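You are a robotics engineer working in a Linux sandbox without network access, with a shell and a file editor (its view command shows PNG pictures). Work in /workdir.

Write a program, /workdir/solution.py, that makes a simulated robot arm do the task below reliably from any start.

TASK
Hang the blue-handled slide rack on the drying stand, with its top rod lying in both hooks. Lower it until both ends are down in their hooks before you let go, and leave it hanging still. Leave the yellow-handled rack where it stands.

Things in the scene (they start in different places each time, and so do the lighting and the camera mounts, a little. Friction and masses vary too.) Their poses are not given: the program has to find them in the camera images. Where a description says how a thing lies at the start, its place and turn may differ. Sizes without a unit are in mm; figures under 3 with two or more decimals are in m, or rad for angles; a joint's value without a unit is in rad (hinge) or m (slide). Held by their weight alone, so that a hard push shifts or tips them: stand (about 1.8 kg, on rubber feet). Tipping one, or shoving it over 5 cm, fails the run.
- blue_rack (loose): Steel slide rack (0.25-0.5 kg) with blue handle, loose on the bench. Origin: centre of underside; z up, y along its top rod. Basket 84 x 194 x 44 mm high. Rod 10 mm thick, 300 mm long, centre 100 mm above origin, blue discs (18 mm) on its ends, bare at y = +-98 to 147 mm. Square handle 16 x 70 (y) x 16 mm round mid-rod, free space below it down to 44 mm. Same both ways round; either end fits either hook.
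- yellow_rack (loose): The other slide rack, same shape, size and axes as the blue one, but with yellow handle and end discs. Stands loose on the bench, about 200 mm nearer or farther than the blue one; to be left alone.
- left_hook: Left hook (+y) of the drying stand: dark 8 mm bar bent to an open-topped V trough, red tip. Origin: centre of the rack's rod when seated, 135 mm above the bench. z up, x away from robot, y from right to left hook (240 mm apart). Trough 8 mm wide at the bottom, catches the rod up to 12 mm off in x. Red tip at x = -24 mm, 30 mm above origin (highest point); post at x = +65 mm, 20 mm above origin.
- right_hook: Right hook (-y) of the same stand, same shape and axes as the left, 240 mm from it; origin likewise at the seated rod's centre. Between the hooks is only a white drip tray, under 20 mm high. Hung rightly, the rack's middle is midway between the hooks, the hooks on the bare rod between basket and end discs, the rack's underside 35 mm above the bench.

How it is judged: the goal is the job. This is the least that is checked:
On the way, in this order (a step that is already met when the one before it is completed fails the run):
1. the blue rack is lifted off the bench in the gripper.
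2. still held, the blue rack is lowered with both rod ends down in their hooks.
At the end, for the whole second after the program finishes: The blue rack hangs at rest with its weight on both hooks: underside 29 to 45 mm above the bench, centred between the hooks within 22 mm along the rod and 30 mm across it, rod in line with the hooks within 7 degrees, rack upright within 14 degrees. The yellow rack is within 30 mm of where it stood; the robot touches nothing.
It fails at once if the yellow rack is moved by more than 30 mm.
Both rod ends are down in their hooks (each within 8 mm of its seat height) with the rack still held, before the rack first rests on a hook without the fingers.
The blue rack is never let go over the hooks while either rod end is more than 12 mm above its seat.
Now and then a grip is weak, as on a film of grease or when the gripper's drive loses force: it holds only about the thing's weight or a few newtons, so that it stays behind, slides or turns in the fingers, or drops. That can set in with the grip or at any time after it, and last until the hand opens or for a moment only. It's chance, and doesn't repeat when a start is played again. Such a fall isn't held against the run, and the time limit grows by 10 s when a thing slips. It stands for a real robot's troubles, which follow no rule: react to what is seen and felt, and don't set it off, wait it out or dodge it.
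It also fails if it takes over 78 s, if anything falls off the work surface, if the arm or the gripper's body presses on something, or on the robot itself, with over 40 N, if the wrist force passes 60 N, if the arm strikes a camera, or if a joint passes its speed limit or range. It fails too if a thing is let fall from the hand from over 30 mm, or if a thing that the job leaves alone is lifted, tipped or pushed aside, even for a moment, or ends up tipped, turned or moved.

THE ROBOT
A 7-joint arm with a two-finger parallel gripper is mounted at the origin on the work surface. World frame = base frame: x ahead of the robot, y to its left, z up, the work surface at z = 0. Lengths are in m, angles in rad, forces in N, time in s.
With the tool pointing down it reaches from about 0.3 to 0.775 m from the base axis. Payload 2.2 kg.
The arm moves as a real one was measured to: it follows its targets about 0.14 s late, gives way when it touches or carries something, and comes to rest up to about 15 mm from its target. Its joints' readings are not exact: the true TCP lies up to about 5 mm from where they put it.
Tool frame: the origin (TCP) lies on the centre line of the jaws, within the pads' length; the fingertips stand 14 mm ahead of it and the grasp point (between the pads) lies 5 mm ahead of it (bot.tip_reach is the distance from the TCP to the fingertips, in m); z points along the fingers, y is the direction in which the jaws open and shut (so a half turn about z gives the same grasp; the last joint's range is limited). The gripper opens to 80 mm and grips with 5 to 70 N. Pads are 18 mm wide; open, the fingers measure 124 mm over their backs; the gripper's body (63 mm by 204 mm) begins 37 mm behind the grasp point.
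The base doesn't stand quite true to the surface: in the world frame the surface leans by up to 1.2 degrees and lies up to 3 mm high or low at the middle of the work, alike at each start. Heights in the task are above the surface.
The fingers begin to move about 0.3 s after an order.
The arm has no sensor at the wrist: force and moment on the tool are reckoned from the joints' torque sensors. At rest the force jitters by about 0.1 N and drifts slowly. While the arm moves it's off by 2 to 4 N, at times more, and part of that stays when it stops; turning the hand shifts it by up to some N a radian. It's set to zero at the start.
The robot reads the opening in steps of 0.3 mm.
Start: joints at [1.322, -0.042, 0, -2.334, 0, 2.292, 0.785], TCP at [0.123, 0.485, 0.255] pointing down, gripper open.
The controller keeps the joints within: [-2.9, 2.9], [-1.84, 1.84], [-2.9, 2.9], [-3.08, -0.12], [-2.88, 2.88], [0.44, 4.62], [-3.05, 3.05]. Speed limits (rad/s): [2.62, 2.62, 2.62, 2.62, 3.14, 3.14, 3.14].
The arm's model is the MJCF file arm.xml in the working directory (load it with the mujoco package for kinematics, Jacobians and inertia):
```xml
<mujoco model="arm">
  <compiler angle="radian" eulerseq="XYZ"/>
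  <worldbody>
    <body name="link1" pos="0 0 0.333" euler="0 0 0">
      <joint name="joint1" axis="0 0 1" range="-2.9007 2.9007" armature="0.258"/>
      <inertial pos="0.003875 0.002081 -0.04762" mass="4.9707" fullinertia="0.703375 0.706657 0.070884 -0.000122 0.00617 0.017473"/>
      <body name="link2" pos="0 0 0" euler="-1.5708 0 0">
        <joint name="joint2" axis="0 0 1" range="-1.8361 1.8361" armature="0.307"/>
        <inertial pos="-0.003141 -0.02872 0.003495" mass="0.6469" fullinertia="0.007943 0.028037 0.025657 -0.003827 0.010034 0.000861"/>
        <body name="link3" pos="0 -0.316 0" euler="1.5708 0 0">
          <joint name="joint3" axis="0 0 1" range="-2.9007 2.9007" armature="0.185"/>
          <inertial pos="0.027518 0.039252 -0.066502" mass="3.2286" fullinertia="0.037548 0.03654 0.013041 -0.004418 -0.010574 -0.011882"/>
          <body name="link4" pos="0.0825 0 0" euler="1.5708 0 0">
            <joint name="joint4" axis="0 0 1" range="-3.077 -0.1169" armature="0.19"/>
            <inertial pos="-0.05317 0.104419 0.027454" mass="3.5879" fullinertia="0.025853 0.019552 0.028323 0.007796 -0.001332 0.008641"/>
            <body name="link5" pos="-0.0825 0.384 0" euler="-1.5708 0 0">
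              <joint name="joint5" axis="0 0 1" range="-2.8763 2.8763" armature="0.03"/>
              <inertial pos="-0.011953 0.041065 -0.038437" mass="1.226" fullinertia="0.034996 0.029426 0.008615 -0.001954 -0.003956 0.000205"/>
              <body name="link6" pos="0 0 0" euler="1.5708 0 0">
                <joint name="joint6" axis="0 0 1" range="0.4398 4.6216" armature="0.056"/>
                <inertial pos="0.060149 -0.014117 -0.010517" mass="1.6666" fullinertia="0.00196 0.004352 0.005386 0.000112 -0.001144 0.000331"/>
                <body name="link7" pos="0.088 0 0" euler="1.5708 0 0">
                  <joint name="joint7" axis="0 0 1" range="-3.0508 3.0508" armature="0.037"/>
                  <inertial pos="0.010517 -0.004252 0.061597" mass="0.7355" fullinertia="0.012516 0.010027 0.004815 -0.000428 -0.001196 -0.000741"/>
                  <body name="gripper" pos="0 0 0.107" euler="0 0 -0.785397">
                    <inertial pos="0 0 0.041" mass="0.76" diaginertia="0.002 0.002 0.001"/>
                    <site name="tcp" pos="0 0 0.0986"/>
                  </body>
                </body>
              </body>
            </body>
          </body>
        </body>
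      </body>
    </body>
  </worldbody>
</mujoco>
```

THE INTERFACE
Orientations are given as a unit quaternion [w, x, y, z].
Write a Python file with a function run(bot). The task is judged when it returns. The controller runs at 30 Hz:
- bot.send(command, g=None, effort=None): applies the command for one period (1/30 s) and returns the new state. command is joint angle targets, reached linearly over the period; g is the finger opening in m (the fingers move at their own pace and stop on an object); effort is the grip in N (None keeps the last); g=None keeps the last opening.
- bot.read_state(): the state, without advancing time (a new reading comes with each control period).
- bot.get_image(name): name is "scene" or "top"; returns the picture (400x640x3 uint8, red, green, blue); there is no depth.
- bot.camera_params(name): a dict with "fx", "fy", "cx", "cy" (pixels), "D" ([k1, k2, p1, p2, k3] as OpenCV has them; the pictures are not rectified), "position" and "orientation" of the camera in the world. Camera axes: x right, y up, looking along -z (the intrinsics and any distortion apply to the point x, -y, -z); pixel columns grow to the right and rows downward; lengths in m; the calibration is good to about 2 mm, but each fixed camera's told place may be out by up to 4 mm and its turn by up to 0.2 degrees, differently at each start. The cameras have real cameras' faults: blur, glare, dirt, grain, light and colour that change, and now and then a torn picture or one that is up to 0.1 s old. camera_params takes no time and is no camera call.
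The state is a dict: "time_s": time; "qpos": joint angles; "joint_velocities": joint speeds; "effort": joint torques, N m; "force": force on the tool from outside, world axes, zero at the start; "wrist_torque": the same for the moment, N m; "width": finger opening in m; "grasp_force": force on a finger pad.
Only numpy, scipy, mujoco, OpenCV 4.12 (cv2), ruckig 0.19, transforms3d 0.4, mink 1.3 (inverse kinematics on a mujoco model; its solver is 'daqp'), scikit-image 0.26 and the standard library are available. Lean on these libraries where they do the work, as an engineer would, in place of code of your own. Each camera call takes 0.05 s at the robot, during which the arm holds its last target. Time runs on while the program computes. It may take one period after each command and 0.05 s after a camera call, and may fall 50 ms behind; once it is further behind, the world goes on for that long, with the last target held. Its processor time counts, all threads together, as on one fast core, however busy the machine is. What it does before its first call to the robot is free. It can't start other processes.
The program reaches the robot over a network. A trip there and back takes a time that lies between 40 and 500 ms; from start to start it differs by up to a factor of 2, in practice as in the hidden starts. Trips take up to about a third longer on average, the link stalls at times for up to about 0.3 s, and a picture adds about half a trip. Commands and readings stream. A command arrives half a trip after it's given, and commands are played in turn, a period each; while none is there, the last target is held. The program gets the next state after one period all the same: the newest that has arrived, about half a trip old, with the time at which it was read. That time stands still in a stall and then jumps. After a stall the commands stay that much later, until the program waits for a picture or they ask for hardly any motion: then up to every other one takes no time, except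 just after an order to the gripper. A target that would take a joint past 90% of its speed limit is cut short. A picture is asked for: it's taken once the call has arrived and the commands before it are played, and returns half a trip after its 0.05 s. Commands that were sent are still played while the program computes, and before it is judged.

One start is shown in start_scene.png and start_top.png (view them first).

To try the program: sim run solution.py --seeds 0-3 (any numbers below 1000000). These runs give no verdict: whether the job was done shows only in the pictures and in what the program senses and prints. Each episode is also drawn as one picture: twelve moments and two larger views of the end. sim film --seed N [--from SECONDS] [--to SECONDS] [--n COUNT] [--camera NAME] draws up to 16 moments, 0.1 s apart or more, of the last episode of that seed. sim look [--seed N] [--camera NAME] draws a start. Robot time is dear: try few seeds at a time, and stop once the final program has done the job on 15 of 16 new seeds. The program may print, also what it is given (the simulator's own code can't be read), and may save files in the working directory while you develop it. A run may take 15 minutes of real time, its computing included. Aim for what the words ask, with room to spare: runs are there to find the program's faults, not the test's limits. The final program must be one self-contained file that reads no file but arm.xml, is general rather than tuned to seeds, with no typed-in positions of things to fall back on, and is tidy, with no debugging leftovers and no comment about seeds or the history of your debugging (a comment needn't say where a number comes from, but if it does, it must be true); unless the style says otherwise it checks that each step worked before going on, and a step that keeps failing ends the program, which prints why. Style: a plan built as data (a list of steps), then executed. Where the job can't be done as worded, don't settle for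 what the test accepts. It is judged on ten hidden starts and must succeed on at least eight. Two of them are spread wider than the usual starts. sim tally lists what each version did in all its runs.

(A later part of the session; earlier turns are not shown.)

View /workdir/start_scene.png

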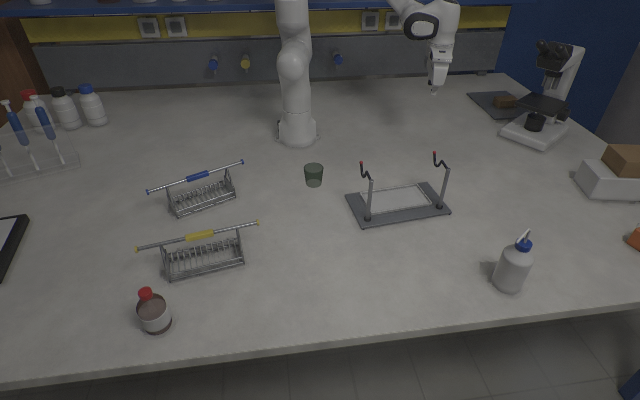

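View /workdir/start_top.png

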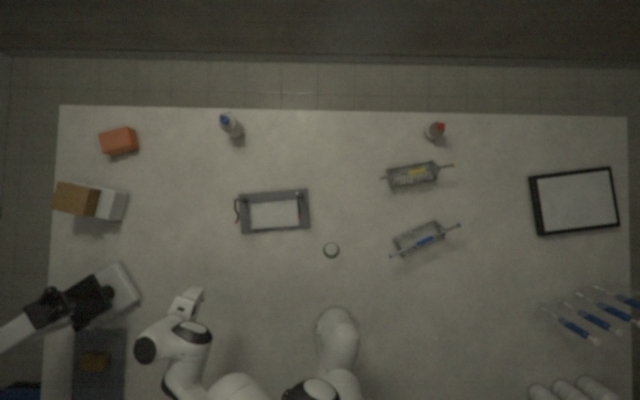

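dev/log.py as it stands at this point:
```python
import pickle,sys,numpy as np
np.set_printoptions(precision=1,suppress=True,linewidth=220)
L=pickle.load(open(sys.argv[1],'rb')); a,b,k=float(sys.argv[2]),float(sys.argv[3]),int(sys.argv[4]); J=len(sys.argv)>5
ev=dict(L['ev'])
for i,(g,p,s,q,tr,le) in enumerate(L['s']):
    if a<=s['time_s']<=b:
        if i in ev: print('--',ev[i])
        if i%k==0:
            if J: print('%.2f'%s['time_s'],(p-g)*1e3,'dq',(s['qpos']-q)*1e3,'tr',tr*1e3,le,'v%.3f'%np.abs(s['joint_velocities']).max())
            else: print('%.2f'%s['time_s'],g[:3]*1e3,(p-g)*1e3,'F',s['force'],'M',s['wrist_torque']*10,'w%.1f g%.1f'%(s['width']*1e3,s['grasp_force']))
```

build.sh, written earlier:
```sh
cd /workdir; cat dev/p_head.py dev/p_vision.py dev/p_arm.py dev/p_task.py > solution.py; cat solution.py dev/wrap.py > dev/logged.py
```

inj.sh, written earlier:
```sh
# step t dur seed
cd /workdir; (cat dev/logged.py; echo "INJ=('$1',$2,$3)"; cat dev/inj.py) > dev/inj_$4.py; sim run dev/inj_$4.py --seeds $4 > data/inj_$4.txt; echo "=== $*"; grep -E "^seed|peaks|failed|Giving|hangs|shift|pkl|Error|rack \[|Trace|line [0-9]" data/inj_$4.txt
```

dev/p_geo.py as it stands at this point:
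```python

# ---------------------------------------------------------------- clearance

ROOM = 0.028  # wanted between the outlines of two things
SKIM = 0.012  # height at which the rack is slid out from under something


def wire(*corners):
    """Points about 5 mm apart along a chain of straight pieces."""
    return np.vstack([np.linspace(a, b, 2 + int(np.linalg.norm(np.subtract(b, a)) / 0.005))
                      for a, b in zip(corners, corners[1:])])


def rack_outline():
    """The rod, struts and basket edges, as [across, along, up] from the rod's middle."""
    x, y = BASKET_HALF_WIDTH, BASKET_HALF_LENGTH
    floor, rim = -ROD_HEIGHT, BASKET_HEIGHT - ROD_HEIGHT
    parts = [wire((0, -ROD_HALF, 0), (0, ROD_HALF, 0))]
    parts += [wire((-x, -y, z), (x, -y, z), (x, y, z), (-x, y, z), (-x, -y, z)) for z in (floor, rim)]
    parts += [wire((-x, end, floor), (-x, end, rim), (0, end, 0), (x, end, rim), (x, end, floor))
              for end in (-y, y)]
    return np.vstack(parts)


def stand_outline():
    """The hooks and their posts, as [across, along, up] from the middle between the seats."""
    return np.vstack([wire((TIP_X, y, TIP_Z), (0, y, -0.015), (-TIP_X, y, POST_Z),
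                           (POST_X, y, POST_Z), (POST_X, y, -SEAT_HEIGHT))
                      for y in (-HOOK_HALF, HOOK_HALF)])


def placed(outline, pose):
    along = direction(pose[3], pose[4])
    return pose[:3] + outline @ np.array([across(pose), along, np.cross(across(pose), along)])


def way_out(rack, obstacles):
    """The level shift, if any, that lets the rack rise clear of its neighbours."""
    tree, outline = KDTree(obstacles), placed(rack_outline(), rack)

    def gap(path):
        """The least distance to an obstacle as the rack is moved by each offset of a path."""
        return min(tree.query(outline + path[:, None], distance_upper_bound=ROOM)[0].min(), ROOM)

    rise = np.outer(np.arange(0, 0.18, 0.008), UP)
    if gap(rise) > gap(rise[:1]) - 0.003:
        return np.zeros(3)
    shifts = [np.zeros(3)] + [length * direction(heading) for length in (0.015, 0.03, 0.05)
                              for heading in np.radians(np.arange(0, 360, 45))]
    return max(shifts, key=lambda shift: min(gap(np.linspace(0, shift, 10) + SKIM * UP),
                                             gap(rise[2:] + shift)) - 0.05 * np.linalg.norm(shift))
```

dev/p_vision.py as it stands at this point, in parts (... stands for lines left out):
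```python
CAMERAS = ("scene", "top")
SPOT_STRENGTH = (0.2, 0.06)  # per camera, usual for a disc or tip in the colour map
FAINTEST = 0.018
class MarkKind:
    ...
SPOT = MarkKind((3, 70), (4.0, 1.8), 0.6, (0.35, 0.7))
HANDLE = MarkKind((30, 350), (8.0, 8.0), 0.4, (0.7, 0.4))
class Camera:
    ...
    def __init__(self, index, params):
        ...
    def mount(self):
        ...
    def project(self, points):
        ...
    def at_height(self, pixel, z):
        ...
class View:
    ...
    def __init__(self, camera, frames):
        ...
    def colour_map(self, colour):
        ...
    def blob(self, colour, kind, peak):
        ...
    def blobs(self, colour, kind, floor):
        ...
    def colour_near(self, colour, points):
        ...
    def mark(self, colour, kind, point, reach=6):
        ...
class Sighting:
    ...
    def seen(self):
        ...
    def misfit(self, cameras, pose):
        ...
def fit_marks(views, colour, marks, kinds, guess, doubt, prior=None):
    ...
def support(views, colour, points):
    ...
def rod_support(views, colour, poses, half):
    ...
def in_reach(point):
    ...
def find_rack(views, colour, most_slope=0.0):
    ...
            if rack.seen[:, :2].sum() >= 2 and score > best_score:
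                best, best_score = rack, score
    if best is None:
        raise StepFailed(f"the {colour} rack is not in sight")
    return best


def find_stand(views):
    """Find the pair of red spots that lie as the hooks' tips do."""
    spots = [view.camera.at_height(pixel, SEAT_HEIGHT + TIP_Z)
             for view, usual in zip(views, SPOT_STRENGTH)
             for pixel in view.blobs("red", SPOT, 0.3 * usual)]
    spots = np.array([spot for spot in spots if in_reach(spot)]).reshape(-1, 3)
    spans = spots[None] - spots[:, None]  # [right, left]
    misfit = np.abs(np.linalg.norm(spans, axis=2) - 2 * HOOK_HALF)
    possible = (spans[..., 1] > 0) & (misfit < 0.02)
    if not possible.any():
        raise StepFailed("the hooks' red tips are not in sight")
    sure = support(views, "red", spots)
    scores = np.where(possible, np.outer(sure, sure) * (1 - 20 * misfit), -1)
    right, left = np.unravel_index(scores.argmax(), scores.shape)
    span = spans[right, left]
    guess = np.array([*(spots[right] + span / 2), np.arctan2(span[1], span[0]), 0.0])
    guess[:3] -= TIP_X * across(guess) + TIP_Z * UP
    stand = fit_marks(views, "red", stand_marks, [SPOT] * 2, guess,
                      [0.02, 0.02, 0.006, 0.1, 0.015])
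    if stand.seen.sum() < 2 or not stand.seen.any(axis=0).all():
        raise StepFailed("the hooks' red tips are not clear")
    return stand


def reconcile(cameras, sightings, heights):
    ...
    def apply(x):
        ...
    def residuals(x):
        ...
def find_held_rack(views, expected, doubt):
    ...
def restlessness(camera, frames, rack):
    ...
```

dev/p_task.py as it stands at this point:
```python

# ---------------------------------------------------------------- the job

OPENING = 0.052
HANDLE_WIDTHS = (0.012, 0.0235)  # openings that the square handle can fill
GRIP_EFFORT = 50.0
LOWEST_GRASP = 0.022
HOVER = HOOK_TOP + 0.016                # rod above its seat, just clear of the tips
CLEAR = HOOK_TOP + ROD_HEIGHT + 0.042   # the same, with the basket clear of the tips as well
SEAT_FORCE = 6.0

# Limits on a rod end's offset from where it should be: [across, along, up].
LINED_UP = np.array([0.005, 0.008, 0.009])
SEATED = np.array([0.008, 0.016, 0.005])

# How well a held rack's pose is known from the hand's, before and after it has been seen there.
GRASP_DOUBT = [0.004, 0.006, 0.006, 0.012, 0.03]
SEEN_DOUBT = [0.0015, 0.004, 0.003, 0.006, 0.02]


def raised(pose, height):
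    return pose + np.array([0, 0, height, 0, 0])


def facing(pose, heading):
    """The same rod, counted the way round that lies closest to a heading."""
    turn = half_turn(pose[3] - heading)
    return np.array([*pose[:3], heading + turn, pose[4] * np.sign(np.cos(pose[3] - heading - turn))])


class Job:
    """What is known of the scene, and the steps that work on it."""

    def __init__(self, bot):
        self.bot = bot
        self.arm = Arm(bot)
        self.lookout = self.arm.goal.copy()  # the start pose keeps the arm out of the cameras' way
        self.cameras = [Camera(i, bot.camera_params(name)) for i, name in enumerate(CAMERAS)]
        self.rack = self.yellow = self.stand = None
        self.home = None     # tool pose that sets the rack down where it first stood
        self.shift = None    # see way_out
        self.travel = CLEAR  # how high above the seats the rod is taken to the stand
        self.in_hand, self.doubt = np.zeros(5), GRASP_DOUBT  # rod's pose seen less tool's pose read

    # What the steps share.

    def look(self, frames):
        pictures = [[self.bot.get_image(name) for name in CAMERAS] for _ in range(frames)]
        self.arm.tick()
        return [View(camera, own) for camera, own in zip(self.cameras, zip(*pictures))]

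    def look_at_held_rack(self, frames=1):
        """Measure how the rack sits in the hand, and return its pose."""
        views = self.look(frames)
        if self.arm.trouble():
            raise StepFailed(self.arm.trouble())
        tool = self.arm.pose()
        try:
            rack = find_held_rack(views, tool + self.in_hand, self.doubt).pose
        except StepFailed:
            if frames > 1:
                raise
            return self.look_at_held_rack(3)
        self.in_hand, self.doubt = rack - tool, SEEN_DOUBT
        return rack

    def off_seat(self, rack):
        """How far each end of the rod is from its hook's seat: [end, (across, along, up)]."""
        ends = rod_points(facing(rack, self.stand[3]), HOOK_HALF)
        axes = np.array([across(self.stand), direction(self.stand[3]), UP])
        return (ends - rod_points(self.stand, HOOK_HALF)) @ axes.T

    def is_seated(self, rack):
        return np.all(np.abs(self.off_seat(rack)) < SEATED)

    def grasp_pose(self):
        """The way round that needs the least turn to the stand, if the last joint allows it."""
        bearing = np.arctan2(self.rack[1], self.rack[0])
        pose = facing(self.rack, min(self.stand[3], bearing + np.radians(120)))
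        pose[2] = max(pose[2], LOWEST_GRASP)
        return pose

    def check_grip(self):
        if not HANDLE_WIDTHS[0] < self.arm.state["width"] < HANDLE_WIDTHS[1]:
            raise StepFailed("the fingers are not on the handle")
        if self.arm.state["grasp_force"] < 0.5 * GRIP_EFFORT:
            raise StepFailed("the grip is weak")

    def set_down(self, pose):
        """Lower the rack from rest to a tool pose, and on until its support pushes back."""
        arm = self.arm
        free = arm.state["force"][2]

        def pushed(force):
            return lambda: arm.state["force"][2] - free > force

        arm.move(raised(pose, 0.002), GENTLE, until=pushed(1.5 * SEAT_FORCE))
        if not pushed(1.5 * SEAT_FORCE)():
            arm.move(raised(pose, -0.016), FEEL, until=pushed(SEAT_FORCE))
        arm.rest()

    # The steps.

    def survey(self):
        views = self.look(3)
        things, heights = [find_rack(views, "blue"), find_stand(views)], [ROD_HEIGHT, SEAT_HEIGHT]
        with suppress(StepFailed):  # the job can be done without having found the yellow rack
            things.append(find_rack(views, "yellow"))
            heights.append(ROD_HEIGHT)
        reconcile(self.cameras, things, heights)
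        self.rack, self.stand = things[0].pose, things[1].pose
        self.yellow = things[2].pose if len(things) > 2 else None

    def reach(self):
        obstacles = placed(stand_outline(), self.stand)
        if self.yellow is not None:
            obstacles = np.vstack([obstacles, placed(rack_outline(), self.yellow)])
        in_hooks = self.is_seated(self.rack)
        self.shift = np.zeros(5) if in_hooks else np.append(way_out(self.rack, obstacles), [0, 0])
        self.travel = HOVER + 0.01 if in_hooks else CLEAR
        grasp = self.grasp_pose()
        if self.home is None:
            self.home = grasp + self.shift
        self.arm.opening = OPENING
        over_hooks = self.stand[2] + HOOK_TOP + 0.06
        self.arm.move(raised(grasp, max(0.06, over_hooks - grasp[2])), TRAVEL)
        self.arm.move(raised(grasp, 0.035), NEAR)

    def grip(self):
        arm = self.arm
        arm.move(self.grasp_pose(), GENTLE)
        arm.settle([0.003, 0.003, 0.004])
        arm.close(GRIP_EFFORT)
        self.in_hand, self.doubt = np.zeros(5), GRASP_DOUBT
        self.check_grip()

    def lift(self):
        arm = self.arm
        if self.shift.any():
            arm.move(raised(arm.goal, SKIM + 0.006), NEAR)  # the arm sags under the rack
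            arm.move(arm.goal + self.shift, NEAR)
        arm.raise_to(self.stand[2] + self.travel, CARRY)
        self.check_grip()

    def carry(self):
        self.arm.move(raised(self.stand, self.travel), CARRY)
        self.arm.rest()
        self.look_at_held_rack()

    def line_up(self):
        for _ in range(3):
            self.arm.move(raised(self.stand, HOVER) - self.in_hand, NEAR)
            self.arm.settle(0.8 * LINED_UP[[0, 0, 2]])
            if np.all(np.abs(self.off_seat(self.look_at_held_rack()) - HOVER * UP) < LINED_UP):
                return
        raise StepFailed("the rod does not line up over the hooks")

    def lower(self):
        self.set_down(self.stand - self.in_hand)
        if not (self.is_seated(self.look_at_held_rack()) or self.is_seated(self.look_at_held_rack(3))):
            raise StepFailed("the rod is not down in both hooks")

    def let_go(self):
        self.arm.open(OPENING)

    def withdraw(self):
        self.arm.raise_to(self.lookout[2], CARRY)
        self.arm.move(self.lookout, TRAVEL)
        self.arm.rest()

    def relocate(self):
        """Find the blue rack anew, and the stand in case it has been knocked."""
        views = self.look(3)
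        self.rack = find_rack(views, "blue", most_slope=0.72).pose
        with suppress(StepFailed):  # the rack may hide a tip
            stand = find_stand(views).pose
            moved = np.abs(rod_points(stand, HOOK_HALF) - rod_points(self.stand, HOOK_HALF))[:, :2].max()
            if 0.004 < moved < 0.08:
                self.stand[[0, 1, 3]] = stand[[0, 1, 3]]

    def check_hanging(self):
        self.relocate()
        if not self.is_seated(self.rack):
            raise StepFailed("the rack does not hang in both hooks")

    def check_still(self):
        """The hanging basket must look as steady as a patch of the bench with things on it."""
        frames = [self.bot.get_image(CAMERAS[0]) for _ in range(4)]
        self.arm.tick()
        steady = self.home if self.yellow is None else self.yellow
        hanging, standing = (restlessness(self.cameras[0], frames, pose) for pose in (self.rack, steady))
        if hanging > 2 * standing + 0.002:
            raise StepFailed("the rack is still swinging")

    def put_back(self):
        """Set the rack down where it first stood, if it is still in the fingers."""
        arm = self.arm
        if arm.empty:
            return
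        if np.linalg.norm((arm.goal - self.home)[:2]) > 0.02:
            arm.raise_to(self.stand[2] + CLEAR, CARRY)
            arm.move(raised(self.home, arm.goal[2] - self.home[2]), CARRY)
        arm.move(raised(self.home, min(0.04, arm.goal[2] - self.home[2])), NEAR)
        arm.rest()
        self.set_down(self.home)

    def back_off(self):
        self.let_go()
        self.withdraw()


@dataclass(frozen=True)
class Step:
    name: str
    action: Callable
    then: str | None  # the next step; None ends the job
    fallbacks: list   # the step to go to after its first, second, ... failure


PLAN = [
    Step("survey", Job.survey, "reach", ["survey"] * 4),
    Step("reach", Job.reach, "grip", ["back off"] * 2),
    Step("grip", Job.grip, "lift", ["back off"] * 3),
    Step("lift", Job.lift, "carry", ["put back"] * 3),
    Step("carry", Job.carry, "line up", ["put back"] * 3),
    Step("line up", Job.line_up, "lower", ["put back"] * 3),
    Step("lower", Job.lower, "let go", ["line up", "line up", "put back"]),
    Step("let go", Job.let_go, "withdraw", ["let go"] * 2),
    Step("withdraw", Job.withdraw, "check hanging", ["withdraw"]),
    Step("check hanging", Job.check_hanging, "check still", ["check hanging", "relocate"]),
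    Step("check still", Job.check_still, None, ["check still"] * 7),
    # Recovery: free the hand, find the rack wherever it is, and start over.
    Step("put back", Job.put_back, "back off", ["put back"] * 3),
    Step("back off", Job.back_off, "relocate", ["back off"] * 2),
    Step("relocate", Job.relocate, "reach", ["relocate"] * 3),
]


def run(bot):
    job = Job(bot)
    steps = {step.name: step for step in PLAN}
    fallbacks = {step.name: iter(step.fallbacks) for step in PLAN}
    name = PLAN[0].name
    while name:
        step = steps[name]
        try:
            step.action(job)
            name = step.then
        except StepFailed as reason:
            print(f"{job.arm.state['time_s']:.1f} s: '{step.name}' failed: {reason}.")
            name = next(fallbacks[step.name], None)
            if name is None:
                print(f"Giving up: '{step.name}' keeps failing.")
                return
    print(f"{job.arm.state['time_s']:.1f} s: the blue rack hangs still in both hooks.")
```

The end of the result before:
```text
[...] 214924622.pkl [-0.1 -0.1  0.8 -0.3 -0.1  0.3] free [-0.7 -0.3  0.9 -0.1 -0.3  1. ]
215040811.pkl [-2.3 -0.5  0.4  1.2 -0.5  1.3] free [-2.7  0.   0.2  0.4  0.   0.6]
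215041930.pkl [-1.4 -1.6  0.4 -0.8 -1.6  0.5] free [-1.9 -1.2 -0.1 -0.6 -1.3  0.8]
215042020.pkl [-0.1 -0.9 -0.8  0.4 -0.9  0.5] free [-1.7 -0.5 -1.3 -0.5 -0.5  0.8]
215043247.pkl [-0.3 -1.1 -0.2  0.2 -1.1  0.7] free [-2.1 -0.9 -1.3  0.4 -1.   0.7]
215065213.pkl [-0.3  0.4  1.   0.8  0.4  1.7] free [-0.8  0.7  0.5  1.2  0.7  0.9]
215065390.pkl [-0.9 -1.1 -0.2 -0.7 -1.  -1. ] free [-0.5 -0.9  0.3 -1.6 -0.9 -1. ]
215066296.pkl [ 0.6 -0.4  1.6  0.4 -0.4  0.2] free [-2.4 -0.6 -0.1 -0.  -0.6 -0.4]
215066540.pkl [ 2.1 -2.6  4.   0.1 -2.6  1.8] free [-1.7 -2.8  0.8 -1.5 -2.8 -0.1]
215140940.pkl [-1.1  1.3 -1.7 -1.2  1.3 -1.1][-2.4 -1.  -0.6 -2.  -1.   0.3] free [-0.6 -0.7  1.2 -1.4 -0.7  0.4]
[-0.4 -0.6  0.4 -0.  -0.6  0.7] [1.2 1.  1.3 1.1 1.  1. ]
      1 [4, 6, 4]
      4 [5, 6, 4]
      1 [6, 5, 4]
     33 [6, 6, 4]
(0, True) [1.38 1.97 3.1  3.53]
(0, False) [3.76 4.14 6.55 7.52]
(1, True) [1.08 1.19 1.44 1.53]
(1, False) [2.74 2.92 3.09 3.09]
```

```bash
cd /workdir; sed -i 's/(4.0, 1.8)/(5.0, 1.8)/; s/(8.0, 8.0)/(15.0, 15.0)/' dev/p_vision.py; sh dev/build.sh; sed -i 's/|line \[0-9\]/|line [0-9]|restless/' dev/inj.sh; sh dev/inj.sh "line up" 1.0 0.5 16 & sh dev/inj.sh carry 0.7 0.4 17 > data/i17 & sh dev/inj.sh carry 1.0 0.4 18 > data/i18 & wait; cat data/i17 data/i18
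```

```text
=== line up 1.0 0.5 16
seed 16: ran (48.17 s, 0.42 s of it while the program computed)
  peaks (forces smoothed over 0.04 s; joint_speed as a share of its limit): {'wrist_N': 5.48, 'joint_speed': 0.57}
          rack [ 533.8 -145.6   99.6 2879.2    6.8] yel [ 398.9 -319.3   97.9 1698.5    6.8] stand [ 643.9  137.2  135.5 1478.9    5.7]
    16.0 s: 'line up' failed: the rack has slipped out of the fingers.
          rack [ 642.1  135.7  134.5 1460.6   16.5] off [-3.9 -1.6 -2.3  0.5 -1.7  0.3]
          rack [ 643.1  136.5  135.6 1470.3    9.5] off [-1.8 -0.8 -0.4  0.2 -0.8  0.6]
          restless 0.0134
          restless 0.0088
    46.6 s: the blue rack hangs still in both hooks.
    data/run_216159776.pkl
seed 16 drawn, picture: /workdir/pics/film_51_16.png
=== carry 0.7 0.4 17
seed 17: ran (54.62 s, 0.44 s of it while the program computed)
  peaks (forces smoothed over 0.04 s; joint_speed as a share of its limit): {'wrist_N': 16.27, 'joint_speed': 0.51}
          rack [ 368.6 -202.5   99.7 2635.2   12.7] yel [ 628.5 -245.4   98.4 1359.     5.4] stand [ 599.   143.6  136.5 1489.1    7.7]
    13.0 s: 'carry' failed: the rack has slipped out of the fingers.
          rack [ 525.2  -28.6  103.4 2134.1   43.3] off [  12.6 -153.5  -37.4 -131.5 -201.9  -28.8]
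          shift [-15.   0.   0.   0.   0.]
          rack [ 601.1  142.7  136.  1502.1   11.1] off [-2.4 -9.2 -0.9  0.1 -9.2 -0.1]
          restless 0.0160
          restless 0.0121
    53.1 s: the blue rack hangs still in both hooks.
    data/run_216165991.pkl
seed 17 drawn, picture: /workdir/pics/film_49_17.png
=== carry 1.0 0.4 18
seed 18: ran (51.43 s, 0.56 s of it while the program computed)
  peaks (forces smoothed over 0.04 s; joint_speed as a share of its limit): {'wrist_N': 6.75, 'joint_speed': 0.36}
          rack [ 477.8 -250.    98.9  819.6    1.8] yel [ 669.6 -250.    98.7 1541.7    2.7] stand [ 479.4  308.2  135.5 1321.8    2.3]
    13.9 s: 'carry' failed: the rack has slipped out of the fingers.
          rack [ 604.2  101.3  100.1 1344.7   -2. ] off [ 174.6 -169.8  -34.9  169.2 -169.8  -35.9]
          rack [ 479.6  310.3  135.4 1318.2    3.3] off [-0.8  2.  -0.2  0.1  2.  -0. ]
          restless 0.0481
          restless 0.0450
    49.8 s: the blue rack hangs still in both hooks.
    data/run_216160580.pkl
seed 18 drawn, picture: /workdir/pics/film_50_18.png
```

View /workdir/pics/film_49_17.png

```bash
cd /workdir; cut -c1-150 data/inj_17.txt; python dev/log.py data/run_216165991.pkl 26 33 4 | cut -c1-130
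```

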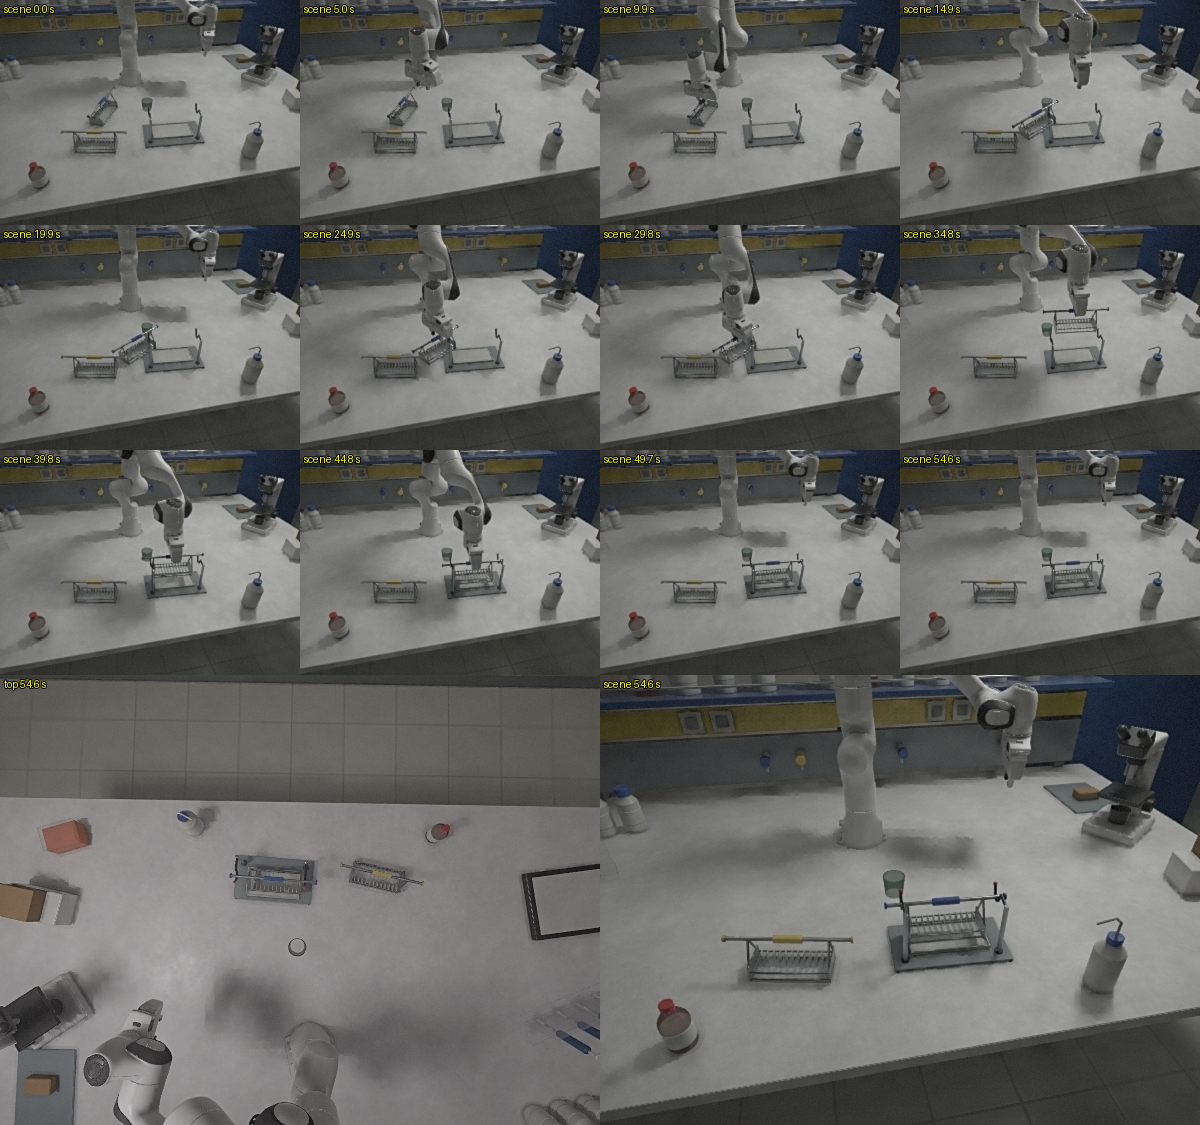

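```text
seed 17: ran (54.62 s, 0.44 s of it while the program computed)
  peaks (forces smoothed over 0.04 s; joint_speed as a share of its limit): {'wrist_N': 16.27, 'joint_speed': 0.51}
  printed:
      2.4 survey     err [-0. -0. -0.  0. -0.] F [-0.1 -0.1 -0.1] w 80.6 g 0.0
          rack [ 368.6 -202.5   99.7 2635.2   12.7] yel [ 628.5 -245.4   98.4 1359.     5.4] stand [ 599.   143.6  136.5 1489.1    7.7]
      6.8 reach      err [ -6.6   2.9  29.1   5.9 -16.7] F [-1.4 -0.3  1.2] w 52.0 g 0.0
      9.9 grip       err [ 2.6 -2.2  0.9  7.   5.9] F [-1.6 -1.2  1.5] w 15.4 g 50.0
     11.2 lift       err [  6.   -3.4 -45.8   7.3  12.6] F [-0.5 -0.1 -2.5] w 15.4 g 50.0
     13.0 carry      err [-16.3 -40.4  -2.6 125.4  -4.7] F [0.5 1.2 0.9] w 3.8 g 0.0
    13.0 s: 'carry' failed: the rack has slipped out of the fingers.
     13.0 put back   err [-16.3 -40.4  -2.6 125.4  -4.7] F [0.5 1.2 0.9] w 3.8 g 0.0
     16.9 back off   err [  2.4   3.   -5.4  14.  -19.9] F [0.3 0.5 1. ] w 52.0 g 0.0
     19.4 relocate   err [  2.4   3.   -5.4  14.  -19.9] F [-0.3  1.   0.9] w 52.0 g 0.0
          rack [ 525.2  -28.6  103.4 2134.1   43.3] off [  12.6 -153.5  -37.4 -131.5 -201.9  -28.8]
     23.3 reach      err [ 1.1 -0.6 14.2  6.  10. ] F [-1.5 -0.7  1.8] w 52.0 g 0.0
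          shift [-15.   0.   0.   0.   0.]
     28.4 grip       err [  0.7  -5.2  -1.2 -10.8  -3.4] F [-7.5 -8.9 12.3] w 15.4 g 49.0
     31.0 lift       err [   9.8    5.8 -107.3   10.    23.5] F [-0.4  0.7 -4. ] w 15.4 g 50.0
          held: off [ -4.9   8.7 161.3  -7.5   8.7 159.6] in_hand [ -1.6   6.9   1.9  -3.3 -27.3] seen [1 1 0 1]
     34.0 carry      err [ -3.9   2.3 -13.4  14.5  20. ] F [-0.2 -0.4 -3.3] w 15.4 g 50.0
          held: off [ 3.2  0.1 45.8  3.   0.1 45. ] in_hand [ -1.9   5.8   1.9  -3.7 -36. ] seen [1 1 0 1]
     38.6 line up    err [ 3.4  0.9 -0.6  1.5  5.4] F [ 0.1  1.8 -4.2] w 15.4 g 50.0
          held: off [ 0.6 -1.4  1.5 -0.4 -1.4  2.8] in_hand [ -2.3   5.7   1.1  -2.6 -37.5] seen [1 1 0 1]
     43.9 lower      err [ 0.4 -1.3 18.8  3.   6.9] F [ 3.6 -0.2  1.5] w 15.4 g 50.0
     45.0 let go     err [-0.7 -1.4 15.4  1.4  6.3] F [0.8 0.3 1.1] w 51.7 g 0.0
     48.8 withdraw   err [ -0.1   3.3  -4.8   8.6 -18.8] F [ 0.1 -0.4  1.1] w 52.0 g 0.0
     51.3 check hanging err [ -0.1   3.3  -4.7   8.6 -18.7] F [ 0.  -0.3  1.1] w 52.0 g 0.0
          rack [ 601.1  142.7  136.  1502.1   11.1] off [-2.4 -9.2 -0.9  0.1 -9.2 -0.1]
          restless 0.0160
          restless 0.0121
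     53.1 check still err [ -0.1   3.3  -4.7   8.6 -18.7] F [ 0.  -0.1  0.9] w 52.0 g 0.0
    53.1 s: the blue rack hangs still in both hooks.
    data/run_216165991.pkl
seed 17 drawn, picture: /workdir/pics/film_49_17.png
1 run
26.09 [525.2 -28.6 103.4] [-2.3 -4.  12.5 -3.6 -5.2] F [-9.4 -6.2 12.6] M [-3.3  4.   0.8] w52.0 g0.0
26.18 [525.2 -28.6 103.4] [-2.3 -4.  12.3 -4.7 -4.8] F [-9.9 -6.8 12.9] M [-3.6  3.5  0.5] w52.0 g0.0
26.35 [525.2 -28.6 103.4] [-2.8 -4.6  9.6 -8.9 -3. ] F [-0.2 -6.3  4.3] M [-9.5 -1.1 -4. ] w52.0 g0.0
26.48 [525.2 -28.6 103.4] [ -2.8  -5.6   5.6 -11.3  -3.6] F [-8.5 -8.  10.3] M [-9.   3.8  0.9] w52.0 g0.0
26.62 [525.2 -28.6 103.4] [ -3.3  -6.4   3.5 -13.8  -2.6] F [-8.  -8.7 11.5] M [-7.9  1.5 -1.2] w52.0 g0.0
26.74 [525.2 -28.6 103.4] [ -3.2  -6.5   2.4 -15.3  -2.7] F [-7.8 -9.3 11.6] M [-7.5  0.4 -2.5] w52.0 g0.0
26.88 [525.2 -28.6 103.4] [ -3.   -6.5   1.7 -16.5  -3. ] F [-6.3 -8.8 12. ] M [-8.4  2.2 -2.3] w52.0 g0.0
27.01 [525.2 -28.6 103.4] [ -2.9  -6.5   1.  -17.2  -3.3] F [ -7.3 -10.1  12. ] M [-6.9 -0.3 -4. ] w52.0 g0.0
27.13 [525.2 -28.6 103.4] [ -2.7  -6.6   0.4 -17.3  -3.3] F [-7.4 -8.8 11.1] M [-9.1  1.2 -1.8] w52.0 g0.0
27.27 [525.2 -28.6 103.4] [ -2.4  -6.6  -0.2 -17.3  -2.9] F [-8.1 -9.2 11.1] M [-8.5  0.1 -1.9] w52.0 g0.0
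27.39 [525.2 -28.6 103.4] [ -1.9  -6.4  -0.6 -16.8  -2.9] F [-7.5 -9.4 10.8] M [-9.   0.9 -2.6] w52.0 g0.0
27.51 [525.2 -28.6 103.4] [ -1.1  -5.9  -0.8 -15.8  -3.2] F [-7.5 -8.8 10.9] M [-9.8 -0.6 -1.7] w52.0 g0.0
27.68 [525.2 -28.6 103.4] [  0.1  -5.4  -1.  -12.5  -3.6] F [-7.6 -9.1 10.6] M [-9.4  0.4 -2. ] w52.0 g0.0
27.80 [525.2 -28.6 103.4] [  0.5  -5.3  -1.  -11.2  -3.6] F [-7.5 -9.2 11.5] M [-9. -1. -2.] w52.0 g0.0
27.95 [525.2 -28.6 103.4] [  0.5  -5.3  -1.  -10.9  -3.6] F [-7.5 -9.2 11.6] M [-9.  -1.3 -2.2] w47.2 g0.0
28.09 [525.2 -28.6 103.4] [  0.5  -5.3  -1.  -10.9  -3.6] F [-7.6 -9.2 11.4] M [-9.  -1.3 -2.2] w33.7 g0.0
28.20 [525.2 -28.6 103.4] [  0.5  -5.3  -1.  -11.   -3.6] F [-8.  -9.  11.4] M [-8.8 -1.2 -2. ] w23.0 g0.2
28.35 [525.2 -28.6 103.4] [  0.6  -5.2  -1.2 -10.9  -3.4] F [-7.4 -8.8 11.7] M [-10.9   0.3  -2.1] w15.4 g49.0
-- lift
28.48 [525.2 -28.6 103.7] [  0.8  -5.1  -1.6 -10.9  -3.4] F [-6.2 -8.3  8.5] M [-9.  -5.8 -1.2] w15.4 g49.9
28.62 [525.2 -28.6 107. ] [  0.9  -5.   -5.6 -11.4  -2.7] F [-7.1 -7.8 10.7] M [-13.6   2.4  -1.3] w15.4 g50.0
28.71 [525.2 -28.6 113.7] [  0.9  -5.  -12.3 -11.4  -2.7] F [-6.8 -7.9 10.7] M [-14.7   2.3  -1.4] w15.4 g50.0
28.88 [525.2 -28.6 119.5] [  0.9  -5.  -18.2 -11.4  -2.7] F [-6.4 -7.7  9.2] M [-14.8   3.   -1.4] w15.4 g50.0
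29.02 [525.2 -28.6 121.3] [  1.1  -4.9 -19.9 -11.2  -2.8] F [-4.4 -7.5  5.3] M [-14.7   0.6  -2.5] w15.4 g50.0
29.12 [525.2 -28.6 121.4] [  1.4  -4.6 -19.9 -10.5  -2.8] F [-2.3 -7.7  1.5] M [-13.8  -0.1  -3.6] w15.4 g50.0
29.28 [522.9 -28.6 121.4] [  4.   -3.5 -19.7  -8.6  -1.5] F [-2.2 -7.9 -0.4] M [-11.3  -3.2  -4.8] w15.4 g50.0
29.29 [517.2 -28.6 121.4] [  9.7  -3.5 -19.7  -8.4  -1.4] F [-2.3 -7.7 -0.5] M [-11.4  -3.4  -4.4] w15.4 g50.0
29.54 [511.9 -28.6 121.4] [ 15.2  -2.5 -19.7  -6.3  -0.9] F [-1.1 -8.3  0.5] M [-10.3  -4.5  -5.8] w15.4 g50.0
29.64 [510.3 -28.6 121.4] [ 16.9  -2.6 -19.7  -6.3  -0.9] F [-1.2 -8.6  0.5] M [-10.4  -4.2  -6. ] w15.4 g50.0
29.77 [510.2 -28.6 121.6] [ 16.9  -2.6 -19.9  -6.   -0.9] F [-0.7 -8.9  0.5] M [-10.6  -5.1  -6.7] w15.4 g50.0
29.92 [510.2 -28.6 127. ] [ 16.8  -2.5 -25.3  -5.7  -0.8] F [-0.2 -9.5  0.6] M [-10.5  -6.4  -7.5] w15.4 g50.0
30.08 [510.2 -28.6 144.1] [ 16.6  -2.5 -42.5  -6.3  -0.3] F [ 0.4 -9.2  3. ] M [-10.4 -10.1  -7.3] w15.4 g50.0
30.22 [510.2 -28.6 173.6] [ 16.6  -2.5 -72.1  -6.4   0.1] F [ 0.7 -9.4  3.5] M [-11.6 -10.3  -7. ] w15.4 g50.0
30.34 [510.2 -28.6 212.8] [  16.6   -2.5 -111.2   -6.5    0. ] F [ 1.5 -8.9  1.7] M [-11.6 -10.8  -7.3] w15.4 g50.0
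30.45 [510.2 -28.6 252.5] [  16.4   -2.5 -150.7   -6.5   -0.1] F [ 2.1 -5.8 -1.6] M [ -8.3 -11.3  -5.6] w15.4 g50.0
30.61 [510.2 -28.6 283.3] [  15.2   -1.7 -175.7   -5.4    4.2] F [ 1.4 -3.5 -5.2] M [-3.7 -4.2 -3.6] w15.4 g50.0
30.73 [510.2 -28.6 301.7] [  13.6    1.6 -176.     0.1   13.8] F [ 0.2 -0.3 -6.3] M [-0.3 -4.1  1. ] w15.4 g50.0
30.88 [510.2 -28.6 308.1] [  11.4    4.5 -141.7    6.2   21.3] F [-0.4  0.1 -5.2] M [-1.  -2.  -0.3] w15.4 g50.0
-- carry
31.00 [510.3 -28.6 308.5] [   9.5    6.  -101.3   10.8   23.6] F [ 0.9  0.5 -3.6] M [-2.2 -0.9  0.3] w15.4 g50.0
31.15 [512.1 -26.3 308.5] [  4.5   5.4 -53.   27.1  22.9] F [-1.1  0.5 -2.2] M [-1.9 -4.   1. ] w15.4 g50.0
31.25 [519.8 -16.2 308.5] [ -5.5  -4.1 -30.6  74.5  24. ] F [-0.5  0.5 -2.3] M [-2.3 -1.4  0.9] w15.4 g50.0
31.40 [533.8   3.8 308.5] [-21.8 -24.5 -15.1 159.4  28. ] F [-0.4 -0.6 -1.3] M [ 0.1 -3.1 -1. ] w15.4 g50.0
31.55 [552.5  34.4 308.5] [-41.2 -56.1 -14.1 279.8  35.5] F [-0.2  0.1 -3.4] M [-2.1 -2.9  0.5] w15.4 g50.0
31.69 [571.3  70.9 308.5] [-60.1 -92.8 -14.1 403.7  43.3] F [ 0.2 -1.2 -4.2] M [ 0.2 -0.6 -2. ] w15.4 g50.0
31.82 [585.7 104.8 308.5] [ -73.1 -124.   -13.3  483.7   48.9] F [-1.4 -1.6 -4.1] M [-2.7 -1.6 -0.2] w15.4 g50.0
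31.93 [594.3 128.8 308.5] [ -75.6 -136.9  -11.1  500.8   49.5] F [-1.2 -2.2 -4. ] M [-2.9 -0.8 -0.7] w15.4 g50.0
32.08 [598.3 141.2 308.5] [ -63.7 -120.1   -8.6  422.1   43.9] F [-1.4 -2.4 -2.5] M [-0.9 -4.  -1.9] w15.4 g50.0
32.20 [599.  143.6 308.5] [-48.3 -90.9  -8.  320.2  37.5] F [ 0.7  0.5 -3.1] M [-3.5 -1.1  1.6] w15.4 g50.0
32.34 [599.  143.6 308.5] [-30.2 -50.6  -9.6 193.7  30.9] F [ 0.2  0.8 -3.7] M [ 0.  -2.5 -0.5] w15.4 g50.0
32.48 [599.  143.6 308.5] [-17.  -18.6 -12.2  98.5  25.5] F [ 0.9  1.2 -2.7] M [ 0.8 -2.5 -0.5] w15.4 g50.0
32.59 [599.  143.6 308.5] [-10.4  -3.7 -13.9  52.5  22.4] F [ 1.2  0.5 -3.5] M [ 2.5 -0.6 -1.4] w15.4 g50.0
32.74 [599.  143.6 308.5] [ -5.4   2.9 -14.7  24.1  20.7] F [ 0.1  1.1 -3.7] M [-1.1 -1.8  0.7] w15.4 g50.0
32.88 [599.  143.6 308.5] [ -4.1   2.5 -14.   16.9  20.2] F [ 0.3 -0.3 -3.5] M [-1.  -0.7 -0.1] w15.4 g50.0
```

```bash
cd /workdir; python - <<'E'
s=open('dev/p_geo.py').read()
s=s.replace('''def way_out(''','''def grasp_offset(grasp, obstacles):
    """How far along the handle from its middle to grip so that the hand's body is clear."""
    body = np.mgrid[-0.102:0.103:0.006, -0.032:0.033:0.008, 0.042:0.09:0.01].reshape(3, -1).T
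    tree, points = KDTree(obstacles), placed(body, grasp)

    def merit(offset):
        gap = tree.query(points + offset * direction(grasp[3], grasp[4]))[0].min()
        return min(gap, ROOM / 2) - 0.1 * abs(offset)

    return max((0.0, -0.01, 0.01, -0.02, 0.02), key=merit)


def way_out(''')
open('dev/p_geo.py','w').write(s)
s=open('dev/p_vision.py').read()
s=s.replace('''def find_stand(views):
    """Find the pair of red spots that lie as the hooks' tips do."""
    spots = [view.camera.at_height(pixel, SEAT_HEIGHT + TIP_Z)''','''def find_stand(views, height=SEAT_HEIGHT, slope=0.0, height_doubt=0.006):
    """Find the pair of red spots that lie as the hooks' tips do, for seats at about a height."""
    spots = [view.camera.at_height(pixel, height + TIP_Z)''').replace("span[0]), 0.0])","span[0]), slope])").replace("[0.02, 0.02, 0.006, 0.1, 0.015]","[0.02, 0.02, height_doubt, 0.1, 2.5 * height_doubt]")
open('dev/p_vision.py','w').write(s)
s=open('dev/p_task.py').read()
a=s.index('    def grasp_pose');b=s.index('    def check_grip')
s=s[:a]+'''    def choose_grasp(self):
        """Plan where to grip the rack and how to get it clear of what stands around it."""
        obstacles = placed(stand_outline(), self.stand)
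        if self.yellow is not None:
            obstacles = np.vstack([obstacles, placed(rack_outline(), self.yellow)])
        # Take the way round that needs the least turn to the stand, if the last joint allows it.
        bearing = np.arctan2(self.rack[1], self.rack[0])
        self.grasp = facing(self.rack, min(self.stand[3], bearing + np.radians(120)))
        self.grasp[2] = max(self.grasp[2], LOWEST_GRASP)
        offset = grasp_offset(self.grasp, obstacles)
        self.grasp[:3] += offset * direction(self.grasp[3], self.grasp[4])
        self.in_hand = np.append(-offset * direction(self.stand[3]), [0, 0])
        self.doubt = GRASP_DOUBT
        if self.is_seated(self.rack):
            self.shift, self.travel = np.zeros(5), HOVER + 0.01
        else:
            self.shift, self.travel = np.append(way_out(self.rack, obstacles), [0, 0]), CLEAR
        if self.home is None:
            self.home = self.grasp + self.shift

    def follow_stand(self, views):
        """Take the stand's new place if it has been knocked."""
        with suppress(StepFailed):  # the rack may hide a tip
            stand = find_stand(views, self.stand[2], self.stand[4], height_doubt=0.001).pose
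            if 0.004 < np.abs(self.off_seat(stand)).max() < 0.08:
                self.stand = stand

'''+s[b:]
a=s.index('    def reach');b=s.index('    def lift')
s=s[:a]+'''    def reach(self):
        self.choose_grasp()
        self.arm.opening = OPENING
        over_hooks = self.stand[2] + HOOK_TOP + 0.06
        self.arm.move(raised(self.grasp, max(0.06, over_hooks - self.grasp[2])), TRAVEL)
        self.arm.move(raised(self.grasp, 0.035), NEAR)

    def grip(self):
        self.arm.move(self.grasp, GENTLE)
        self.arm.settle([0.003, 0.003, 0.004])
        self.arm.close(GRIP_EFFORT)
        self.check_grip()

'''+s[b:]
s=s.replace('''            arm.move(raised(arm.goal, SKIM + 0.006), NEAR)  # the arm sags under the rack
            arm.move(arm.goal + self.shift, NEAR)
''','''            arm.move(raised(self.grasp, SKIM + 0.006), NEAR)  # the arm sags under the rack
            arm.move(arm.goal + self.shift, GENTLE)
            arm.settle([0.004, 0.004, 0.009])
''')
s=s.replace('''        self.arm.rest()
        self.look_at_held_rack()
''','''        self.arm.rest()
        if self.disturbed:
            self.follow_stand(self.look(1))
        self.look_at_held_rack()
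''')
a=s.index('    def relocate');b=s.index('    def check_hanging')
s=s[:a]+'''    def relocate(self):
        views = self.look(3)
        self.rack = find_rack(views, "blue", most_slope=0.72).pose
        self.follow_stand(views)
        self.disturbed = True

'''+s[b:]
s=s.replace('''        self.home = None     # tool pose that sets the rack down where it first stood
        self.shift = None    # see way_out
        self.travel = CLEAR  # how high above the seats the rod is taken to the stand
        self.in_hand, self.doubt = np.zeros(5), GRASP_DOUBT  # rod's pose seen less tool's pose read
''','''        self.disturbed = False  # whether things may have been knocked since the survey
        self.grasp = None       # tool pose in which the rack is gripped
        self.home = None        # tool pose that sets it down where it first stood
        self.shift = None       # see way_out
        self.travel = None      # how high above the seats the rod is taken to the stand
        self.in_hand = None     # at the stand: the rod's pose as seen less the tool's as read
        self.doubt = None       # how far in_hand may be off
''')
open('dev/p_task.py','w').write(s)
E
sh dev/build.sh
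cat > dev/inj2.py <<'E'
_n={}
def HOOK(name,j):
    _n[name]=_n.get(name,0)+1
    if MODE=='putback' and name=='line up' and _n[name]==1: raise StepFailed('injected')
    if MODE=='soft':
        if name=='lift' and _n[name]==1: j.arm.effort=5
        if name=='carry': j.arm.effort=5
E
r(){ (cat dev/logged.py; echo "MODE='$1'"; cat dev/inj2.py) > dev/inj_$2.py; sim run dev/inj_$2.py --seeds $2 > data/inj_$2.txt; }
r putback 19 & r soft 20 & sh dev/inj.sh carry 0.7 0.4 17 > data/i17 & wait; cut -c1-140 data/inj_19.txt data/inj_20.txt; cat data/i17
```

```text
seed 19: ran (76.74 s, 0.58 s of it while the program computed)
  peaks (forces smoothed over 0.04 s; joint_speed as a share of its limit): {'wrist_N': 7.7, 'joint_speed': 0.38}
  printed:
      1.7 survey     err [-0. -0. -0. -0. -0.] F [-0.1  0.  -0. ] w 80.6 g 0.0
          rack [ 345.2 -287.4  101.2  192.5   -3.7] yel [ 673.4 -214.9  101.  1645.4    2.6] stand [ 469.9  352.6  137.7 1312.1    1.9]
      6.3 reach      err [-6.4  2.8 20.5 -0.6  2.7] F [0.4 0.3 0.2] w 52.0 g 0.0
      9.3 grip       err [ 1.9 -2.   0.9  4.7 -0.6] F [-0.9  0.4 -1.2] w 15.8 g 50.0
     10.6 lift       err [  3.1  -2.4 -24.1   4.7   1.9] F [ 0.4  0.7 -2.8] w 15.8 g 50.0
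          held: off [ -2.6  -3.5 157.9  -4.8  -3.5 159.7] in_hand [-0.6  0.9 -2.5 -2.1  8.3] seen [1 1 1 0]
     14.5 carry      err [ -3.9  -3.4 -10.7  11.   -1. ] F [-0.2  1.3 -3.8] w 15.8 g 50.0
     14.5 line up    err [ -3.9  -3.4 -10.7  11.   -1. ] F [-0.2  1.3 -3.8] w 15.8 g 50.0
    14.5 s: 'line up' failed: injected.
     23.2 put back   err [ 0.5 -1.5  6.1 -0.6  6.6] F [-0.1  1.7  2.7] w 15.8 g 50.0
     28.8 back off   err [-1.5 -5.5 -1.8  8.2 10.9] F [ 0.4 -0.3 -2.1] w 52.0 g 0.0
     30.4 relocate   err [-1.4 -5.6 -1.8  8.  10.9] F [ 0.5  0.  -2.1] w 52.0 g 0.0
          rack [ 342.5 -285.8  100.4  188.7   -5.8] off [ -68.  -581.7  -36.4  148.4 -717.8  -38.3]
     35.0 reach      err [-2.3  4.8 10.4 -0.5  2.7] F [ 1.  -0.1 -0.1] w 52.0 g 0.0
     38.0 grip       err [ 1.  -1.5  1.   0.8 -1.6] F [ 0.4  0.9 -0.5] w 15.8 g 50.0
     39.0 lift       err [  9.1  -7.3 -67.8   1.9  -0.6] F [ 1.5 -0.3 -1.1] w 0.3 g 0.0
    39.0 s: 'lift' failed: the rack has slipped out of the fingers.
     39.0 put back   err [  9.1  -7.3 -67.8   1.9  -0.6] F [ 1.5 -0.3 -1.1] w 0.3 g 0.0
     43.6 back off   err [-1.7 -8.3 -0.6  9.3 -8.5] F [ 0.1  0.5 -1.2] w 52.0 g 0.0
     45.4 relocate   err [-1.7 -8.3 -0.6  9.2 -8.5] F [-0.1  0.8 -0.8] w 52.0 g 0.0
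          rack [ 344.4 -286.1  101.1  190.8   -4.9] off [ -66.  -581.7  -35.8  150.2 -717.4  -37.4]
     49.9 reach      err [-2.5  4.6  9.1  0.7  1.8] F [ 1.7  0.2 -0.8] w 52.0 g 0.0
     53.0 grip       err [ 1.2 -1.3  1.  -0.9 -0.6] F [ 0.4  1.1 -0.9] w 15.8 g 50.0
     54.4 lift       err [  3.3  -1.7 -23.    1.1   5.6] F [ 1.3  0.3 -1.7] w 15.8 g 50.0
          held: off [ -2.9  -2.9 157.9  -4.8  -3.  159.8] in_hand [-0.2  1.  -2.5 -1.8  5.7] seen [1 1 1 0]
     58.9 carry      err [ -4.3  -2.9 -10.7   9.8   2.2] F [ 0.   1.2 -3.6] w 15.8 g 50.0
          held: off [ 0.2  1.1 42.1 -0.1  1.1 41.7] in_hand [-1.8  1.  -4.4 -0.9 -1.2] seen [1 1 1 1]
     63.1 line up    err [ 1.9  1.1 -2.1  0.5  5.5] F [-0.3  0.8 -4.4] w 15.8 g 50.0
          held: off [-0.7 -0.3  0.1 -0.4 -0.3  0.7] in_hand [-2.7  1.6 -3.4 -0.3  0. ] seen [1 1 1 1]
     68.3 lower      err [ 0.2 -0.7 15.3 -2.1  1.2] F [-0.3 -1.1  0.3] w 15.8 g 50.0
     69.2 let go     err [ 0.6 -0.4 14.1 -2.1  2.9] F [ 0.7 -0.5 -1.1] w 51.7 g 0.0
     72.3 withdraw   err [  1.6   2.8  -4.6  11.9 -18.8] F [ 1.3 -0.6 -1.3] w 52.0 g 0.0
     74.0 check hanging err [  1.6   2.8  -4.5  11.8 -18.8] F [ 0.7 -0.8 -1.4] w 52.0 g 0.0
          rack [ 468.5  352.4  137.6 1308.     5. ] off [-1.8 -0.5 -0.5 -0.8 -0.5  0.3]
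          restless 0.0055
          restless 0.0064
     75.3 check still err [  1.6   2.8  -4.5  11.8 -18.8] F [ 0.6 -0.7 -1.7] w 52.0 g 0.0
    75.3 s: the blue rack hangs still in both hooks.
    data/run_216278776.pkl
seed 19 drawn, picture: /workdir/pics/film_53_19.png
1 run
seed 20: ran (55.72 s, 0.68 s of it while the program computed)
  peaks (forces smoothed over 0.04 s; joint_speed as a share of its limit): {'wrist_N': 5.98, 'joint_speed': 0.38}
  printed:
      1.9 survey     err [ 0.  0.  0. -0.  0.] F [-0.2 -0.   0.2] w 80.6 g 0.0
          rack [ 356.4 -306.6  101.9  156.4   -3.7] yel [ 682.1 -264.5  100.7 1582.5   -0.7] stand [ 574.   269.1  136.6 1584.9    2.5]
      6.6 reach      err [-3.3  3.  12.5  1.   0.2] F [ 2.5 -1.6  0.7] w 52.0 g 0.0
      9.5 grip       err [ 1.1 -0.9  0.7  1.7 -1.1] F [ 2.8 -0.6  2. ] w 15.8 g 50.0
     10.8 lift       err [  4.6  -3.3 -37.5   1.5  -0.3] F [ 2.7 -1.5 -2.2] w 16.1 g 5.0
    10.8 s: 'lift' failed: the grip is weak.
     15.7 put back   err [ 0.  -0.4 -1.1 -3.1  2.6] F [ 3.2 -1.   0.2] w 16.1 g 5.0
     21.2 back off   err [-1.2 -5.4 -1.9  8.4 10.6] F [0.5 0.9 0.8] w 52.0 g 0.0
     23.1 relocate   err [-1.1 -5.4 -1.9  8.3 10.6] F [0.3 0.8 0.1] w 52.0 g 0.0
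          rack [ 355.5 -308.5  101.9  150.9   -3.2] off [-345.4 -470.9  -34.1 -107.7 -678.1  -35.4]
     27.7 reach      err [-5.5  0.6 24.6 -9.7  1.8] F [ 2.6 -0.4  0.3] w 52.0 g 0.0
     30.8 grip       err [ 1.2 -1.   0.7  3.9 -0.6] F [ 1.7 -0.3  1.5] w 15.8 g 50.0
     32.1 lift       err [  4.6  -2.4 -35.6   6.4   4.2] F [ 2.8 -0.3 -3.6] w 15.8 g 50.0
          held: off [ -8.7   0.5 154.   -4.2   0.4 157.1] in_hand [-1.5  0.5 -5.1 -5.7  7.1] seen [1 1 1 1]
     36.9 carry      err [ -4.9  -0.1 -11.4 -13.1   5.7] F [-0.5 -0.  -3.6] w 16.1 g 5.0
          held: off [ 2.3  0.5 43.4  2.4  0.5 44.8] in_hand [-1.6 -0.1 -5.3 -6.3  7.9] seen [1 1 0 1]
     41.2 line up    err [ 2.4  1.1 -1.6  0.2  5.1] F [-1.3  0.4 -2.4] w 16.1 g 5.0
          held: off [-0.1 -1.4  0.2 -0.  -1.4 -0.1] in_hand [-1.4 -0.  -5.1 -9.6  6. ] seen [1 1 0 1]
     46.4 lower      err [-0.3 -1.5 15.8  2.9  0.6] F [-0.9 -0.6  2.9] w 16.1 g 5.0
     47.4 let go     err [-0.4 -1.5 15.1  2.9  0.2] F [-0.9 -0.9  1.9] w 51.3 g 0.0
     50.7 withdraw   err [  2.    2.5  -4.5  14.7 -19.2] F [-0.6  0.7  0.2] w 52.0 g 0.0
     52.7 check hanging err [  2.    2.5  -4.5  14.7 -19.2] F [-0.3  0.5  0.6] w 52.0 g 0.0
          rack [ 572.   268.2  136.  1575.     7.7] off [-3.1 -0.9 -1.2 -0.8 -0.9  0. ]
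          restless 0.0045
          restless 0.0033
     54.2 check still err [  2.    2.5  -4.5  14.7 -19.2] F [-0.5  0.8  0.5] w 52.0 g 0.0
    54.2 s: the blue rack hangs still in both hooks.
    data/run_216260611.pkl
seed 20 drawn, picture: /workdir/pics/film_52_20.png
1 run
=== carry 0.7 0.4 17
seed 17: stopped at 78.00 s: out of time (78.0 s, 0.46 s of it while the program computed)
  peaks (forces smoothed over 0.04 s; joint_speed as a share of its limit): {'wrist_N': 16.81, 'joint_speed': 0.51}
          rack [ 368.6 -202.5   99.7 2635.2   12.7] yel [ 628.5 -245.4   98.4 1359.     5.4] stand [ 599.   143.6  136.5 1489.1    7.7]
    13.1 s: 'carry' failed: the rack has slipped out of the fingers.
          rack [ 524.7  -28.4  103.2 2139.3   45.2] off [  12.5 -153.   -37.8 -132.6 -202.1  -28.8]
          shift [-15.   0.   0.   0.   0.]
    32.3 s: 'lift' failed: the arm does not get to its target.
          rack [ 363.8 -198.7   98.7 2622.3   18.4] off [ -79.4 -310.2  -38.9 -299.8 -455.3  -36.3]
          rack [ 363.8 -198.7   98.7 2622.3   18.4] off [ -79.4 -310.2  -38.9 -299.8 -455.3  -36.3]
    data/run_216277644.pkl
seed 17 drawn, picture: /workdir/pics/film_54_17.png
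```

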